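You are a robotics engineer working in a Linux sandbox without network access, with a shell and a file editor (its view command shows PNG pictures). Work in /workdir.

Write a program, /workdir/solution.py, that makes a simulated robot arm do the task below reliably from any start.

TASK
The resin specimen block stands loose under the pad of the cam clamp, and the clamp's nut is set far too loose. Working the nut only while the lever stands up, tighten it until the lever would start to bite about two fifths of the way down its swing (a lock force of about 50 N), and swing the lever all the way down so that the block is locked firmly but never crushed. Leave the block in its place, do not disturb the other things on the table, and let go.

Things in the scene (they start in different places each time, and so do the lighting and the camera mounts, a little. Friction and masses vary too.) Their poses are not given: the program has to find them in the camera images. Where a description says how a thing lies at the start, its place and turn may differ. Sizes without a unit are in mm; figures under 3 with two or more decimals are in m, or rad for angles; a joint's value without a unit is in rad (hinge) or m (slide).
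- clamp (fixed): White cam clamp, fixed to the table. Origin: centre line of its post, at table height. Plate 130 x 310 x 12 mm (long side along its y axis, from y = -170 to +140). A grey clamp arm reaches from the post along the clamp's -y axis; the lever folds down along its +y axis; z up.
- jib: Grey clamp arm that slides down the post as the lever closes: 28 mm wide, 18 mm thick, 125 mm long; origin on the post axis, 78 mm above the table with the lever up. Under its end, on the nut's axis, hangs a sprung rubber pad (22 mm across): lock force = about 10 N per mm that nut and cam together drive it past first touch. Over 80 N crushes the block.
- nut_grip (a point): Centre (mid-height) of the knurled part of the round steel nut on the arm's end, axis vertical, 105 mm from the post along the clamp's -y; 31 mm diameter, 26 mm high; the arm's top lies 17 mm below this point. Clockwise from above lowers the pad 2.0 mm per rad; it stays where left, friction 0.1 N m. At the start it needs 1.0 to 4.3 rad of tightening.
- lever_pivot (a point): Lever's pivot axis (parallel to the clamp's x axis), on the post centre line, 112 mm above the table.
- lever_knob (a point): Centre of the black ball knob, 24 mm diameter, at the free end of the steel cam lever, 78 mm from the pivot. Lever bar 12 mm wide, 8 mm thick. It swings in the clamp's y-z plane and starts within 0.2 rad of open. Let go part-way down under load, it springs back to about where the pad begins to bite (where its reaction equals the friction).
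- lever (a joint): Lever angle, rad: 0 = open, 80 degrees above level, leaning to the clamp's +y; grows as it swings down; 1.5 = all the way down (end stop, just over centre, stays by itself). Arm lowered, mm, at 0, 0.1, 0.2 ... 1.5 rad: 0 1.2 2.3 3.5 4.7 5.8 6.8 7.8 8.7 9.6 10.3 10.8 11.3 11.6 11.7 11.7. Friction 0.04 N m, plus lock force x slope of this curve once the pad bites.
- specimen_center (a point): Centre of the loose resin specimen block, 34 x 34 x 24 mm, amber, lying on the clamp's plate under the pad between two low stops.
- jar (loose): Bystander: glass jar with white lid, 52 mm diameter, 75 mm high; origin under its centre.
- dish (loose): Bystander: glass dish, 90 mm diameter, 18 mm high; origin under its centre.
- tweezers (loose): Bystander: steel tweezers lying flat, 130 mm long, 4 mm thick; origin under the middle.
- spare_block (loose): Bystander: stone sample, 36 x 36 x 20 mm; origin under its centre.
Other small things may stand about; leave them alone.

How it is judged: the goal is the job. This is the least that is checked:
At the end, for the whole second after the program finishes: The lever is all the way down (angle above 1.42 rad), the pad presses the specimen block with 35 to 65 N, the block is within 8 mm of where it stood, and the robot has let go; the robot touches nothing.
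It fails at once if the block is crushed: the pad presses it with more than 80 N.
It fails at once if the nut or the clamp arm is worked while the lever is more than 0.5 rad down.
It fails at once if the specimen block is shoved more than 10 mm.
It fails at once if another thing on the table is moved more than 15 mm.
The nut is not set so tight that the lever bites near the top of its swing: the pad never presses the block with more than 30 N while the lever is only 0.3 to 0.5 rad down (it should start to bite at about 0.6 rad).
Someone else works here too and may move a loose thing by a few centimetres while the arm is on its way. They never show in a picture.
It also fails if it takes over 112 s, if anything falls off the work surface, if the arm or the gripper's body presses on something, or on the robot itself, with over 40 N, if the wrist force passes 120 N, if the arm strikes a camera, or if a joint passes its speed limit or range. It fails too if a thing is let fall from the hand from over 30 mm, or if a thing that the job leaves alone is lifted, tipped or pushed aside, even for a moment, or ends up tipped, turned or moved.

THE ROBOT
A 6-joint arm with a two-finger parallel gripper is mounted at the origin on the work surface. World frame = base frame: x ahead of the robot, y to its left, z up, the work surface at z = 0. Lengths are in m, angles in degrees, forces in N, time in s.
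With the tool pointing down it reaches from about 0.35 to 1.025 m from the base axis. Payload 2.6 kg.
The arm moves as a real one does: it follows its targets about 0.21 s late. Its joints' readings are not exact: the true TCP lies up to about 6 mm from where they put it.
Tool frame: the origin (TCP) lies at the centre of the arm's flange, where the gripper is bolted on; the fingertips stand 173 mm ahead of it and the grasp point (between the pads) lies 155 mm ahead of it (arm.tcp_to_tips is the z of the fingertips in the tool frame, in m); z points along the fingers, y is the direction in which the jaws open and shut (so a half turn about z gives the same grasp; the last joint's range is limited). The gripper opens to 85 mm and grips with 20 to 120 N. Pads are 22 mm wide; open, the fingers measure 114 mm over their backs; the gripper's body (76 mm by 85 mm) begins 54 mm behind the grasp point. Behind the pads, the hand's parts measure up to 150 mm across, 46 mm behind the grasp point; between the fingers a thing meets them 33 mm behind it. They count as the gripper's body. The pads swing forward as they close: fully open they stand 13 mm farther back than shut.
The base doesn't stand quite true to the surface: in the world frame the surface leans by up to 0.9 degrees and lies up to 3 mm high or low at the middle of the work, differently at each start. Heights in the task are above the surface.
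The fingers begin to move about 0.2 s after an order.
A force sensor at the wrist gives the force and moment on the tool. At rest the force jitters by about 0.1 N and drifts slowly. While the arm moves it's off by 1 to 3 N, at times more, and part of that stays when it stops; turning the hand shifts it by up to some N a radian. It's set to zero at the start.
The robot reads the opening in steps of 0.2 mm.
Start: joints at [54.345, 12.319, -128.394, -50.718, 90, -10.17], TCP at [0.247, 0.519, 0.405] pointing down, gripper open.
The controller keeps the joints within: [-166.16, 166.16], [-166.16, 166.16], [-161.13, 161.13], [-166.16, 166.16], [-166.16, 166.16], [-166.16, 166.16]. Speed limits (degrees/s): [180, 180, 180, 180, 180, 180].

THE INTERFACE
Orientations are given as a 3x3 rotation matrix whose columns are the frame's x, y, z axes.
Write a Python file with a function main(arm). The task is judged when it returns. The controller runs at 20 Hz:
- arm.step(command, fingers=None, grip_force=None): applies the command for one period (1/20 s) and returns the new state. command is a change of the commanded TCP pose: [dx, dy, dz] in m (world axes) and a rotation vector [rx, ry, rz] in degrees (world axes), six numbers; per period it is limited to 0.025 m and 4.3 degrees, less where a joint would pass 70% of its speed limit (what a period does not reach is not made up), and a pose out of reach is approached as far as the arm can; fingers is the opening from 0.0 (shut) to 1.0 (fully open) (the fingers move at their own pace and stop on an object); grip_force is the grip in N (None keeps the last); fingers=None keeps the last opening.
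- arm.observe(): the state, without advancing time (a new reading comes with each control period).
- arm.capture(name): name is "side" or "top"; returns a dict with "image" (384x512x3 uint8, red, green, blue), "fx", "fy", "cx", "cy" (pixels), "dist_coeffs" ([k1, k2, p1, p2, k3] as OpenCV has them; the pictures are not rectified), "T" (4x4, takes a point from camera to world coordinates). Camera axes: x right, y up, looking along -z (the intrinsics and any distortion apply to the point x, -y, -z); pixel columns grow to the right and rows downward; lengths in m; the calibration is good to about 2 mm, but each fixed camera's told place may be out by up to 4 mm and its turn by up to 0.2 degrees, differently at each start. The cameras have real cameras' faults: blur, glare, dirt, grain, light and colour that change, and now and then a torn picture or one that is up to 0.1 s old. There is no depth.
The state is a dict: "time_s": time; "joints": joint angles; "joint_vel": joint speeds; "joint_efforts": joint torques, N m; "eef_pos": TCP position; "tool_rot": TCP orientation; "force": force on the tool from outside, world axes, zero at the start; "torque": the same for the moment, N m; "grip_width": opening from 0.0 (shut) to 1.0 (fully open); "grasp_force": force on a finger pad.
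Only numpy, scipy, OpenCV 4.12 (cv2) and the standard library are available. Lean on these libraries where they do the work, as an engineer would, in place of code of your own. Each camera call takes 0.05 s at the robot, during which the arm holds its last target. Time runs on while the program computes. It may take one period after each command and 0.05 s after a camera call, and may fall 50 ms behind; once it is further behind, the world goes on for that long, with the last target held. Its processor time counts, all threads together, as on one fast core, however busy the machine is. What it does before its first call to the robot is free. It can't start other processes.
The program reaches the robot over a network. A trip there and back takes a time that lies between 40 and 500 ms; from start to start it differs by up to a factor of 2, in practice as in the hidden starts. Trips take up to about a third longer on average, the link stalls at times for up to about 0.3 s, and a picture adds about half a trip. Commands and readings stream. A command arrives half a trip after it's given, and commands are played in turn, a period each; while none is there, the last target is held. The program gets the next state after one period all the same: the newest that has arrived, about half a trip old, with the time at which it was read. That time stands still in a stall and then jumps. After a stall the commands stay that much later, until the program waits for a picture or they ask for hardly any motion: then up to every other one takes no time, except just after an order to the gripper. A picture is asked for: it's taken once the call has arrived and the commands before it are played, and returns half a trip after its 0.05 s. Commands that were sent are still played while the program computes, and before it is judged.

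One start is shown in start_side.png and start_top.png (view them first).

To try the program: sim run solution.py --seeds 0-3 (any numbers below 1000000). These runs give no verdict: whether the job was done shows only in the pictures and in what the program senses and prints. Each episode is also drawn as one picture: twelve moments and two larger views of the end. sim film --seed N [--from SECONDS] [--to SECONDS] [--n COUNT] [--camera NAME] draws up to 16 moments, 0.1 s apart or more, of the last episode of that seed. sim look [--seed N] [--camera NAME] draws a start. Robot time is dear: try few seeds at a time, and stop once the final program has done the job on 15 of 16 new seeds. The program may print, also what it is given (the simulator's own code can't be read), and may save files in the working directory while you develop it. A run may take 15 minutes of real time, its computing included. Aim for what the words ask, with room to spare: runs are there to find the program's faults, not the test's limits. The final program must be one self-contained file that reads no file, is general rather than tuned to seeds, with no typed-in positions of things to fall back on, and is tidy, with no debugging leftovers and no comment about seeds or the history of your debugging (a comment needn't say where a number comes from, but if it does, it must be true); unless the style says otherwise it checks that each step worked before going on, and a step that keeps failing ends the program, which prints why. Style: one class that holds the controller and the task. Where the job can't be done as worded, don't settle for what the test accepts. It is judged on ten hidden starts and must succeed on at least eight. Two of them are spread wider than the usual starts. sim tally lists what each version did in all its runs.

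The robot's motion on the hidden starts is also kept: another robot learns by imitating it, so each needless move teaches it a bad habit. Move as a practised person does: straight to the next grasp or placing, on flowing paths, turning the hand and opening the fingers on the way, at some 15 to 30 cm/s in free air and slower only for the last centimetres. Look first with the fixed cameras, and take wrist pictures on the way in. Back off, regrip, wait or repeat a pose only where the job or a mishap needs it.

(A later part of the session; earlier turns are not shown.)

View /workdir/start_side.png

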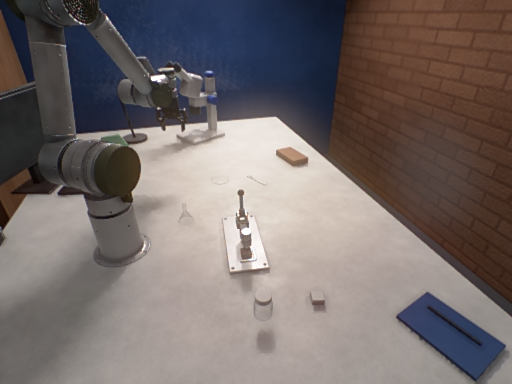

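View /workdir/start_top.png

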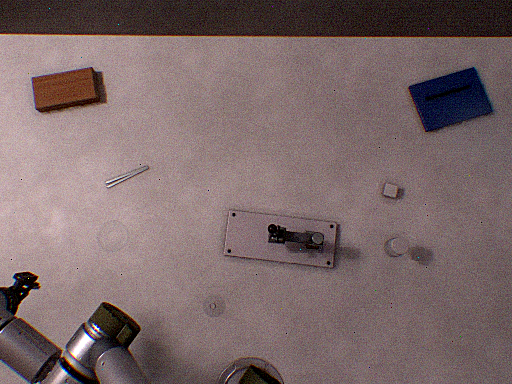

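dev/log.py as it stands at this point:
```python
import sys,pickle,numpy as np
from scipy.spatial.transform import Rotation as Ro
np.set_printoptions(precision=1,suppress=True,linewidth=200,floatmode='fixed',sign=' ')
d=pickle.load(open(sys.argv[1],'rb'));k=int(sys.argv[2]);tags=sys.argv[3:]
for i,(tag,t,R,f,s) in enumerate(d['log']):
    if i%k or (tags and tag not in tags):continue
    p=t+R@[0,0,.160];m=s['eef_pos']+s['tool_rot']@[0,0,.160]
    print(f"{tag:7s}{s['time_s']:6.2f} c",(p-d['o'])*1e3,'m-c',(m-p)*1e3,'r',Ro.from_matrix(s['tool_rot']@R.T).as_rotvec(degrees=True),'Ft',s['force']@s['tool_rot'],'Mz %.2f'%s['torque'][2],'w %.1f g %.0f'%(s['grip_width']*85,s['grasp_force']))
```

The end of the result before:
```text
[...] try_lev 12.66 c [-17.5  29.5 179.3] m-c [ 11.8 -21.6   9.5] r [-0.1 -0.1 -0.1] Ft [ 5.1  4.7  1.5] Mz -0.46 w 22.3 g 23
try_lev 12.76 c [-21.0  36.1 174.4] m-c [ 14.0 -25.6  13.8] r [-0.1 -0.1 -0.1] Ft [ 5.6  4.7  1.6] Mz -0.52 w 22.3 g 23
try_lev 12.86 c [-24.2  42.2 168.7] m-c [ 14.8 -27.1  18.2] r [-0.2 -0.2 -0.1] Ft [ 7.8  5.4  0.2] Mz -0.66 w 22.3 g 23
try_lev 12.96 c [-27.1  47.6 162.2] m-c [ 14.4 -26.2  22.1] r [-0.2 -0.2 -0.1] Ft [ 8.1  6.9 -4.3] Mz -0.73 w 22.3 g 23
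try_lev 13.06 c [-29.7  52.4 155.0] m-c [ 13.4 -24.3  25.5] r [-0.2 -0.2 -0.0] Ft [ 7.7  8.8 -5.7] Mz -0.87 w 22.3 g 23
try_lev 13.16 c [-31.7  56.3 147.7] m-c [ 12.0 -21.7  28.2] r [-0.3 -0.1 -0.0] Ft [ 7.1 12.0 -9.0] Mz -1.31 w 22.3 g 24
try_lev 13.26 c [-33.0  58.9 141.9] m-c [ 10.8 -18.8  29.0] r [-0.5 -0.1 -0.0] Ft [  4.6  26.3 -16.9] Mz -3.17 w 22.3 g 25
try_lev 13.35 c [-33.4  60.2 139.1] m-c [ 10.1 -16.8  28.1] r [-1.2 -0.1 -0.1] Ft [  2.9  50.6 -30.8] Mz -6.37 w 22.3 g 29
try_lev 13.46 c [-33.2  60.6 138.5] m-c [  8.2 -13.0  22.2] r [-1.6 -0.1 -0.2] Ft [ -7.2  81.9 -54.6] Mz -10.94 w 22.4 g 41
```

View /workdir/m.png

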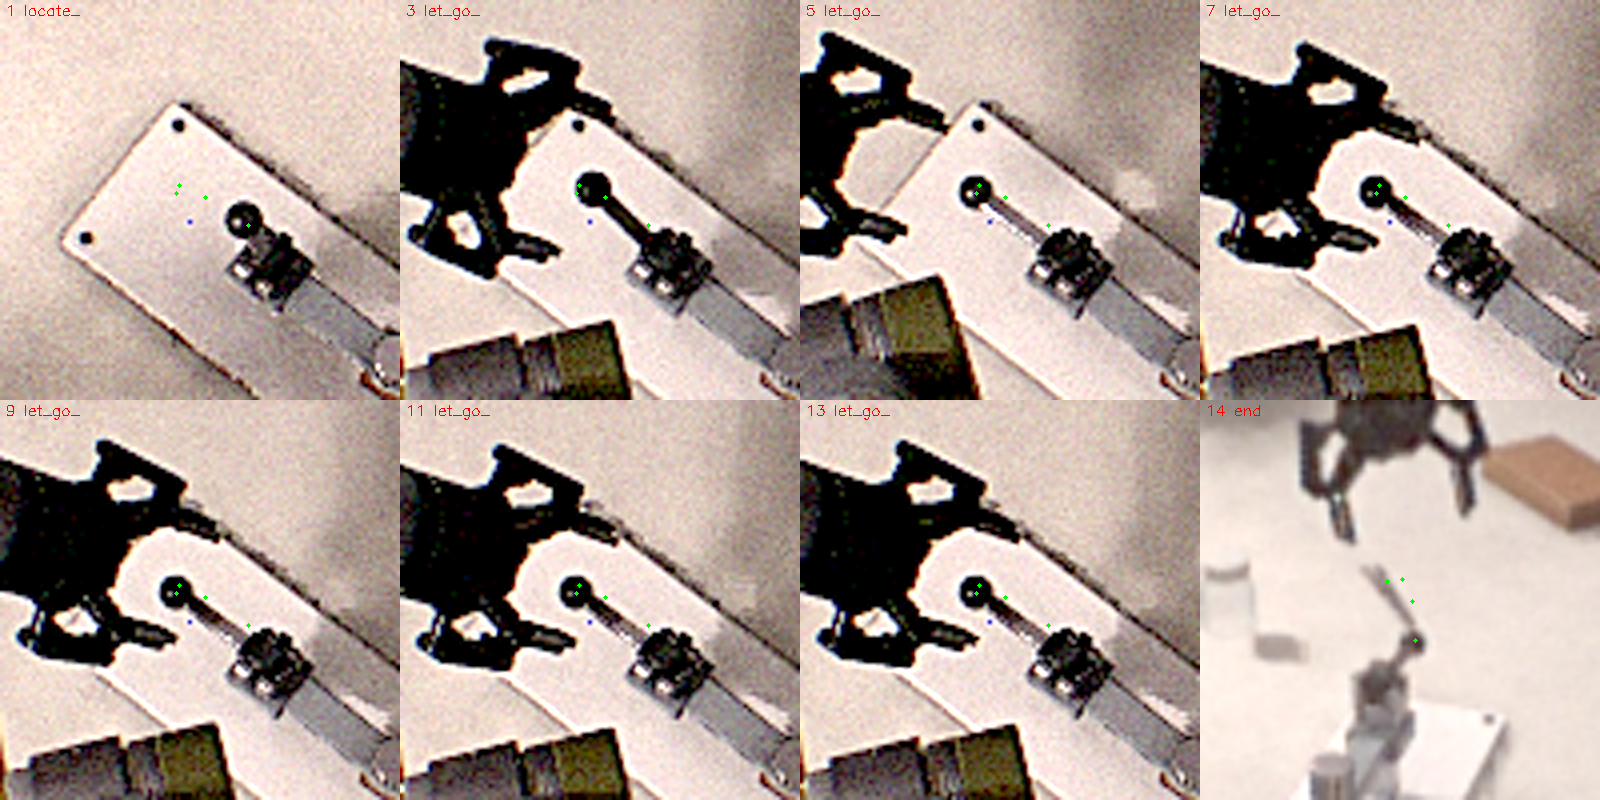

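```bash
cd /workdir; python3 - <<'E'
import pickle,numpy as np
np.set_printoptions(precision=1,suppress=True,linewidth=200)
d=pickle.load(open('data/r_423_-109.pkl','rb'));print(d['o']*1e3,np.degrees(d['yaw']))
for l in d['log'][-26::2]: print(l[4]['joints'],l[4]['joint_efforts'])
E
python3 dev/log.py data/r_494_42.pkl 3 | awk '$2>21 && $2<36'; sim film --seed 168 --from 12.2 --to 13.8 --n 6
```

```text
[ 423.4 -109.3   -0. ] 28.478453945586157
[  -8.3   38.8 -158.8 -118.7   50.8   54.5] [  7.6 -15.5  -8.9 -10.2  -1.7   1. ]
[  -8.3   38.8 -158.8 -118.7   50.8   54.5] [  7.7 -15.5  -8.9 -10.2  -1.7   1. ]
[  -8.3   38.8 -158.8 -118.7   50.8   54.5] [  7.8 -15.5  -8.9 -10.1  -1.7   1.1]
[  -8.3   38.8 -158.8 -118.7   50.8   54.5] [  8.1 -15.7  -8.9  -9.9  -1.6   1.1]
[  -8.3   38.8 -158.8 -118.7   50.7   54.5] [  9.7 -15.8 -10.5  -9.3  -1.4   1.1]
[  -8.1   38.8 -159.  -118.7   50.7   54.9] [ 11.2 -13.2 -10.3  -8.4  -1.3   1.1]
[  -7.6   38.9 -159.3 -118.7   50.6   55.5] [ 11.6 -12.1 -11.   -8.   -0.9   1. ]
[  -6.8   39.1 -159.7 -118.8   50.4   56.5] [ 10.4  -7.9 -11.1  -8.7  -0.4   0.9]
[  -5.9   39.7 -160.2 -119.1   50.2   57.6] [  9.2  -5.9 -10.1  -8.5  -0.4   1. ]
[  -4.9   40.5 -160.7 -119.6   50.    58.8] [ 8.4 -7.1 -8.8 -8.2 -0.3  1. ]
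[  -4.    41.5 -161.  -120.2   49.8   59.9] [ 7.8 -5.8 -6.9 -8.1  0.1  0.9]
[  -3.1   42.7 -161.1 -120.8   49.2   61.1] [  8.1  -2.3 -10.5  -8.3   2.3   0.9]
[  -2.3   44.3 -161.1 -121.7   48.5   62.1] [  7.3  -0.8 -11.9  -8.8   4.2   0.8]
go_to_r 21.07 c [ -0.5  -3.1 197.7] m-c [-39.1 -51.1 -12.2] r [20.5 -5.7 -3.9] Ft [-3.5  4.2 -1.4] Mz -0.04 w 63.9 g 0
go_to_r 21.22 c [   6.9    6.8  194.0] m-c [-33.3 -43.6  -0.0] r [14.8 -4.2 -3.4] Ft [-3.0  4.8 -2.1] Mz -0.03 w 63.9 g 0
go_to_r 21.36 c [  10.4   11.6  190.1] m-c [-23.1 -30.0   5.8] r [ 7.8 -2.1 -2.1] Ft [-4.4  4.3 -1.5] Mz -0.03 w 63.9 g 0
go_to_r 21.52 c [  11.6   13.2  188.9] m-c [-12.5 -15.4   5.6] r [ 2.7 -0.6 -0.9] Ft [-5.5  4.6 -2.0] Mz -0.03 w 63.9 g 0
close_l 21.67 c [  11.6   13.2  188.8] m-c [-6.4 -7.1  2.4] r [ 0.9 -0.1 -0.4] Ft [-4.8  4.1 -1.5] Mz -0.04 w 63.9 g 0
close_l 21.82 c [  11.6   13.2  188.8] m-c [-2.2 -2.8  0.3] r [ 0.3  0.0 -0.2] Ft [-4.3  3.9 -1.6] Mz -0.03 w 63.9 g 0
close_l 21.97 c [  11.6   13.2  188.8] m-c [-0.6 -1.0 -0.3] r [ 0.1  0.0 -0.1] Ft [-4.0  3.9 -1.8] Mz -0.04 w 63.9 g 0
close_l 22.12 c [  11.6   13.2  188.8] m-c [-0.0 -0.3 -0.3] r [ 0.0  0.0 -0.1] Ft [-4.1  3.7 -1.8] Mz -0.03 w 44.7 g 0
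close_l 22.27 c [  11.6   13.2  188.8] m-c [ 1.0 -0.6  0.5] r [-0.1 -0.1  0.0] Ft [-6.4 -6.3  2.7] Mz 1.12 w 22.3 g 19
close_l 22.42 c [  12.4   13.2  188.7] m-c [ 0.3 -0.7  0.5] r [-0.1 -0.1  0.0] Ft [-6.1 -0.8  0.6] Mz 0.57 w 22.3 g 24
close_l 22.57 c [  15.8   17.3  187.3] m-c [-3.0 -4.7  2.0] r [-0.1 -0.1  0.0] Ft [-5.3 -0.9  0.4] Mz 0.56 w 22.3 g 24
close_l 22.71 c [  22.6   26.2  183.2] m-c [ -9.6 -13.5   5.9] r [-0.1 -0.1  0.0] Ft [-2.7  1.8 -2.0] Mz 0.14 w 22.3 g 24
close_l 22.87 c [  29.8   35.7  176.9] m-c [-14.2 -19.6  11.3] r [-0.2 -0.0  0.1] Ft [ 0.1  4.7 -6.5] Mz -0.20 w 22.3 g 24
close_l 23.02 c [  36.1   44.1  168.6] m-c [-14.9 -20.6  16.6] r [-0.2 -0.1  0.2] Ft [ 0.5  6.3 -8.5] Mz -0.43 w 22.3 g 25
close_l 23.16 c [  41.6   51.2  158.7] m-c [-13.9 -19.1  21.4] r [-0.2 -0.1  0.2] Ft [-1.4  6.4 -8.2] Mz -0.40 w 22.3 g 25
close_l 23.32 c [  45.9   56.9  147.3] m-c [-11.3 -15.6  24.7] r [-0.1 -0.1  0.2] Ft [-2.1  5.6 -7.7] Mz -0.31 w 22.3 g 25
close_l 23.47 c [  48.9   60.9  134.9] m-c [ -8.9 -12.1  27.9] r [-0.2  0.0  0.2] Ft [ -1.7   4.7 -10.6] Mz -0.09 w 22.3 g 25
close_l 23.62 c [  50.7   63.2  121.9] m-c [-5.9 -8.2 30.0] r [-0.3  0.1  0.2] Ft [ -2.5   3.5 -10.6] Mz -0.03 w 22.3 g 25
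close_l 23.77 c [  51.2   63.8  111.3] m-c [-2.9 -4.1 28.6] r [-0.2  0.1  0.2] Ft [ -3.5   2.9 -10.8] Mz 0.09 w 22.3 g 25
close_l 23.92 c [  51.2   63.8  105.7] m-c [-0.7 -0.9 21.2] r [-0.2  0.1  0.2] Ft [-5.5  2.6 -9.7] Mz 0.25 w 22.3 g 25
close_l 24.07 c [  51.1   63.6  104.1] m-c [  0.3   0.3  11.2] r [-0.2  0.2  0.2] Ft [-5.9  1.9 -7.5] Mz 0.30 w 22.3 g 25
close_l 24.22 c [  51.1   63.6  103.9] m-c [ 0.3  0.4  3.5] r [-0.2  0.3  0.1] Ft [-2.7  4.6 -3.9] Mz -0.04 w 22.3 g 25
close_l 24.37 c [  51.1   63.6  103.9] m-c [ 0.3  0.3  0.5] r [-0.2  0.2  0.1] Ft [ 1.7  6.7 -0.8] Mz -0.53 w 22.3 g 25
close_l 24.52 c [  51.2   63.6  103.9] m-c [ 0.3  0.3 -0.3] r [-0.2  0.2  0.1] Ft [ 1.9  6.9 -0.4] Mz -0.52 w 22.3 g 25
close_l 24.67 c [  51.2   63.6  103.9] m-c [ 0.2  0.3 -0.5] r [-0.2  0.2  0.1] Ft [ 2.1  7.2 -0.4] Mz -0.57 w 22.3 g 25
close_l 24.82 c [  51.1   63.6  103.5] m-c [ 0.3  0.4 -0.1] r [-0.2  0.2  0.1] Ft [ 2.1  7.0 -0.3] Mz -0.56 w 22.3 g 25
close_l 24.97 c [  51.1   63.5  103.0] m-c [ 0.3  0.4  0.3] r [-0.2  0.2  0.1] Ft [ 2.4  6.9 -0.4] Mz -0.56 w 22.3 g 25
close_l 25.12 c [  51.1   63.5  102.5] m-c [ 0.3  0.4  0.5] r [-0.2  0.2  0.1] Ft [ 2.5  6.9 -0.3] Mz -0.56 w 22.3 g 25
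close_l 25.27 c [  51.0   63.4  102.1] m-c [ 0.3  0.4  0.5] r [-0.2  0.2  0.1] Ft [ 2.4  7.1 -0.2] Mz -0.53 w 22.3 g 25
close_l 25.42 c [  51.0   63.4  101.6] m-c [ 0.4  0.5  0.7] r [-0.2  0.2  0.1] Ft [ 4.9  7.8 -2.1] Mz -0.78 w 22.3 g 25
close_l 25.57 c [  51.0   63.3  101.1] m-c [ 0.5  0.5  1.0] r [-0.2  0.1  0.1] Ft [ 7.7  9.3 -4.6] Mz -1.09 w 22.3 g 25
let_go_ 25.72 c [  51.0   63.3  101.1] m-c [ 0.5  0.5  0.9] r [-0.2  0.1  0.1] Ft [11.4 10.5 -7.4] Mz -1.39 w 22.3 g 25
let_go_ 25.87 c [  51.0   63.3  101.1] m-c [ 0.6  0.5  0.8] r [-0.2  0.1  0.1] Ft [14.4 12.0 -9.9] Mz -1.68 w 22.3 g 25
let_go_ 26.01 c [  51.0   63.3  101.1] m-c [ 1.6  1.3  0.3] r [-0.0 -0.1  0.1] Ft [-4.9  2.8 -2.1] Mz 0.03 w 31.7 g 0
let_go_ 26.16 c [  51.0   63.3  101.1] m-c [ 1.5  1.2  0.2] r [-0.0 -0.1  0.1] Ft [-4.0  3.8 -1.7] Mz -0.05 w 54.0 g 0
let_go_ 26.32 c [  51.1   65.3  103.3] m-c [ 0.5 -0.9 -2.4] r [ 0.1  0.2 -0.1] Ft [-4.3  3.8 -1.9] Mz -0.05 w 63.9 g 0
let_go_ 26.47 c [  51.8   76.2  115.0] m-c [ -0.5 -11.8 -14.3] r [ 1.0  1.3 -1.3] Ft [-4.4  3.8 -1.6] Mz -0.03 w 63.9 g 0
let_go_ 26.61 c [  52.8   92.8  132.9] m-c [ -1.6 -28.4 -32.2] r [ 2.3  3.1 -3.0] Ft [-4.1  3.4 -1.5] Mz -0.03 w 63.9 g 0
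let_go_ 26.77 c [  53.4  102.6  143.4] m-c [ -2.1 -32.0 -36.0] r [ 2.4  3.4 -3.4] Ft [-4.6  3.3 -2.4] Mz -0.01 w 63.9 g 0
let_go_ 26.92 c [  53.5  104.1  145.0] m-c [ -3.2 -19.1 -22.2] r [ 1.4  2.2 -1.9] Ft [-4.3  4.0 -1.6] Mz -0.07 w 63.9 g 0
let_go_ 27.65 c [  53.4  103.6  145.1] m-c [ 0.4  0.3 -0.5] r [-0.0 -0.0  0.0] Ft [-4.2  3.7 -2.0] Mz -0.03 w 63.9 g 0
let_go_ 27.80 c [  52.4   98.3  145.2] m-c [ 1.4  5.8 -0.5] r [-0.4 -0.5  0.5] Ft [-4.2  3.7 -2.2] Mz -0.02 w 63.9 g 0
let_go_ 27.95 c [  50.3   86.4  145.4] m-c [ 3.5 17.6 -0.6] r [-1.2 -1.7  1.6] Ft [-4.1  3.6 -1.8] Mz -0.03 w 63.9 g 0
let_go_ 28.10 c [  47.9   73.2  145.7] m-c [  6.2  28.8   0.5] r [-2.0 -2.8  2.6] Ft [-4.4  3.8 -2.3] Mz -0.04 w 63.9 g 0
let_go_ 28.25 c [  45.9   62.6  145.9] m-c [  7.8  29.6   1.2] r [-2.0 -3.0  2.7] Ft [-4.3  3.8 -2.4] Mz -0.03 w 63.9 g 0
let_go_ 28.40 c [  45.3   59.0  146.0] m-c [  4.9  19.5   0.2] r [-1.4 -1.9  1.8] Ft [-4.4  3.9 -1.6] Mz -0.04 w 63.9 g 0
let_go_ 28.55 c [  45.2   58.8  146.0] m-c [ 2.7  8.0  0.2] r [-0.6 -0.9  0.7] Ft [-4.4  3.4 -1.4] Mz -0.03 w 63.9 g 0
let_go_ 28.70 c [  45.2   58.8  146.0] m-c [ 1.3  2.1  0.1] r [-0.2 -0.3  0.2] Ft [-3.9  3.4 -1.5] Mz -0.02 w 63.9 g 0
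let_go_ 28.84 c [  45.2   58.8  146.0] m-c [ 0.7  0.6 -0.1] r [-0.1 -0.1  0.0] Ft [-4.2  3.6 -1.8] Mz -0.04 w 63.9 g 0
let_go_ 28.99 c [  45.2   58.8  146.0] m-c [ 0.4  0.4 -0.3] r [-0.0 -0.0  0.0] Ft [-4.1  3.8 -1.7] Mz -0.04 w 47.3 g 0
let_go_ 29.15 c [  45.2   58.8  146.0] m-c [ 0.4  0.3 -0.3] r [-0.0 -0.0  0.0] Ft [-4.4  3.6 -1.8] Mz -0.01 w 23.4 g 0
let_go_ 29.30 c [  45.2   58.8  146.0] m-c [ 0.4  0.2 -0.3] r [-0.0 -0.0  0.0] Ft [-4.1  3.6 -1.7] Mz -0.04 w 1.3 g 0
let_go_ 29.45 c [  45.2   58.8  146.0] m-c [ 0.4  0.1 -0.3] r [-0.0 -0.0 -0.0] Ft [-4.3  3.9 -1.9] Mz -0.06 w 0.0 g 0
let_go_ 29.60 c [  45.2   58.8  146.0] m-c [ 0.4  0.1 -0.3] r [-0.0 -0.0 -0.0] Ft [-4.1  3.7 -1.8] Mz -0.04 w 0.0 g 0
let_go_ 29.75 c [  45.2   58.8  146.0] m-c [ 0.4  0.1 -0.2] r [-0.0 -0.0 -0.0] Ft [-4.2  3.9 -1.6] Mz -0.04 w 0.0 g 0
let_go_ 29.90 c [  45.2   58.8  146.0] m-c [ 0.4  0.1 -0.3] r [-0.0 -0.0 -0.0] Ft [-4.0  3.7 -1.8] Mz -0.04 w 0.0 g 0
let_go_ 30.05 c [  45.2   58.8  146.0] m-c [ 0.4  0.1 -0.2] r [-0.0 -0.0 -0.0] Ft [-4.2  3.7 -1.8] Mz -0.04 w 0.0 g 0
let_go_ 30.20 c [  45.2   58.8  146.0] m-c [ 0.4  0.1 -0.2] r [-0.0 -0.0 -0.0] Ft [-4.2  3.8 -1.8] Mz -0.03 w 0.0 g 0
let_go_ 30.35 c [  45.2   58.8  146.0] m-c [ 0.4  0.1 -0.3] r [-0.0 -0.0 -0.0] Ft [-4.1  3.9 -1.7] Mz -0.02 w 0.0 g 0
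let_go_ 30.50 c [  45.2   58.8  146.0] m-c [ 0.4  0.1 -0.3] r [-0.0 -0.0 -0.0] Ft [-4.3  3.9 -1.7] Mz -0.04 w 0.0 g 0
let_go_ 30.65 c [  45.2   58.8  146.0] m-c [ 0.4  0.1 -0.3] r [-0.0 -0.0 -0.0] Ft [-4.3  4.0 -1.8] Mz -0.03 w 0.0 g 0
let_go_ 30.80 c [  45.2   58.8  146.0] m-c [ 0.4  0.1 -0.3] r [-0.0 -0.0 -0.0] Ft [-4.2  3.5 -1.7] Mz -0.05 w 0.0 g 0
let_go_ 30.94 c [  45.2   58.8  146.0] m-c [ 0.4  0.1 -0.3] r [-0.0 -0.0 -0.0] Ft [-4.2  3.7 -1.9] Mz -0.03 w 0.0 g 0
let_go_ 31.09 c [  45.2   58.8  146.0] m-c [ 0.4  0.1 -0.2] r [-0.0 -0.0 -0.0] Ft [-4.3  4.0 -1.6] Mz -0.05 w 0.0 g 0
let_go_ 31.24 c [  45.2   58.8  146.0] m-c [ 0.4  0.1 -0.2] r [-0.0 -0.0 -0.0] Ft [-4.2  3.7 -1.8] Mz -0.04 w 0.0 g 0
let_go_ 31.40 c [  45.2   58.8  146.0] m-c [ 0.4  0.1 -0.3] r [-0.0 -0.0 -0.0] Ft [-4.3  3.7 -1.8] Mz -0.03 w 0.0 g 0
let_go_ 31.55 c [  45.2   58.8  146.0] m-c [ 0.4  0.1 -0.3] r [-0.0 -0.0 -0.0] Ft [-4.2  3.8 -1.5] Mz -0.03 w 0.0 g 0
let_go_ 31.70 c [  45.2   58.8  146.0] m-c [ 0.4  0.1 -0.2] r [-0.0 -0.0 -0.0] Ft [-4.2  3.8 -1.9] Mz -0.05 w 0.0 g 0
let_go_ 31.85 c [  45.2   58.8  146.0] m-c [ 0.4  0.1 -0.3] r [-0.0 -0.0 -0.0] Ft [-4.5  3.7 -1.7] Mz -0.04 w 0.0 g 0
let_go_ 32.00 c [  45.2   58.8  146.0] m-c [ 0.4  0.1 -0.2] r [-0.0 -0.0 -0.0] Ft [-4.2  3.8 -1.6] Mz -0.04 w 18.3 g 0
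let_go_ 32.15 c [  45.2   58.8  146.0] m-c [ 0.4  0.1 -0.3] r [-0.0 -0.0 -0.0] Ft [-4.2  3.7 -1.9] Mz -0.03 w 40.5 g 0
let_go_ 32.30 c [  45.2   58.8  146.0] m-c [ 0.4  0.1 -0.3] r [-0.0 -0.0 -0.0] Ft [-4.4  3.8 -1.7] Mz -0.04 w 62.5 g 0
let_go_ 32.45 c [  45.2   58.8  146.0] m-c [ 0.4  0.0 -0.3] r [-0.0  0.0 -0.0] Ft [-4.2  3.7 -1.7] Mz -0.05 w 63.9 g 0
let_go_ 32.60 c [  45.2   58.8  146.0] m-c [ 0.4  0.1 -0.3] r [-0.0 -0.0 -0.0] Ft [-4.3  3.8 -1.7] Mz -0.05 w 63.9 g 0
let_go_ 32.75 c [  45.2   58.8  146.0] m-c [ 0.4  0.1 -0.2] r [-0.0 -0.0 -0.0] Ft [-4.1  3.8 -1.9] Mz -0.05 w 63.9 g 0
let_go_ 32.90 c [  45.2   58.8  146.0] m-c [ 0.4  0.1 -0.3] r [ 0.5  0.7 -0.7] Ft [-4.2  3.7 -1.9] Mz -0.01 w 63.9 g 0
let_go_ 33.05 c [  45.2   58.8  146.0] m-c [ 0.4  0.1 -0.3] r [ 2.2  3.0 -2.9] Ft [-4.4  4.0 -1.8] Mz -0.04 w 63.9 g 0
let_go_ 33.20 c [  45.2   58.8  146.0] m-c [-0.7 -1.0 -0.7] r [ 3.0  4.0 -3.9] Ft [-4.8  4.6 -1.3] Mz -0.05 w 63.9 g 0
let_go_ 33.93 c [  45.2   58.8  146.0] m-c [ 0.5 -0.2  0.1] r [ 0.0 -0.0 -0.0] Ft [-4.2  3.6 -1.8] Mz -0.03 w 63.9 g 0
let_go_ 34.08 c [  45.2   58.8  146.0] m-c [ 0.4  0.1 -0.1] r [-1.0 -1.3  1.3] Ft [-4.1  3.5 -1.9] Mz -0.01 w 63.9 g 0
let_go_ 34.23 c [  45.2   58.8  146.0] m-c [ 0.4  0.1 -0.2] r [-2.7 -3.6  3.5] Ft [-4.0  3.2 -2.1] Mz -0.03 w 63.9 g 0
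let_go_ 34.38 c [  45.2   58.8  146.0] m-c [-4.0  1.0 -5.6] r [-2.7 -2.5  3.7] Ft [-5.2  5.0 -1.3] Mz -0.07 w 63.9 g 0
let_go_ 34.52 c [  45.2   58.8  146.0] m-c [-2.4  1.4 -4.8] r [-1.5 -1.1  2.1] Ft [-4.2  3.4 -1.9] Mz -0.01 w 63.9 g 0
let_go_ 34.67 c [  45.2   58.8  146.0] m-c [-2.1  1.4 -4.2] r [-0.6 -0.0  0.9] Ft [-4.5  4.0 -1.6] Mz -0.05 w 63.9 g 0
let_go_ 34.83 c [  45.2   58.8  146.0] m-c [-1.0  0.9 -2.4] r [-0.2  0.1  0.4] Ft [-4.3  3.6 -1.7] Mz -0.03 w 53.4 g 0
let_go_ 34.98 c [  45.2   58.8  146.0] m-c [-0.3  0.3 -1.2] r [-0.1  0.1  0.1] Ft [-4.1  3.8 -1.7] Mz -0.04 w 29.6 g 0
let_go_ 35.13 c [  45.2   58.8  146.0] m-c [ 0.1  0.1 -0.6] r [-0.0  0.0  0.0] Ft [-4.2  3.6 -1.5] Mz -0.06 w 7.2 g 0
let_go_ 35.28 c [  45.2   58.8  146.0] m-c [ 0.3 -0.0 -0.4] r [-0.0  0.0  0.0] Ft [-4.0  3.8 -1.8] Mz -0.04 w 0.0 g 0
let_go_ 35.43 c [  45.2   58.8  146.0] m-c [ 0.3 -0.0 -0.3] r [-0.0  0.0 -0.0] Ft [-4.2  4.0 -1.9] Mz -0.04 w 0.0 g 0
let_go_ 35.58 c [  45.2   58.8  146.0] m-c [ 0.4  0.0 -0.3] r [-0.0  0.0 -0.0] Ft [-4.4  3.7 -1.8] Mz -0.05 w 0.0 g 0
let_go_ 35.73 c [  45.2   58.8  146.0] m-c [ 0.4  0.0 -0.3] r [-0.0  0.0 -0.0] Ft [-4.2  4.0 -1.6] Mz -0.03 w 0.0 g 0
let_go_ 35.88 c [  45.2   58.8  146.0] m-c [ 0.4  0.0 -0.3] r [-0.0 -0.0 -0.0] Ft [-4.2  3.9 -1.6] Mz -0.03 w 0.0 g 0
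picture: /workdir/pics/part_0_168.png
```

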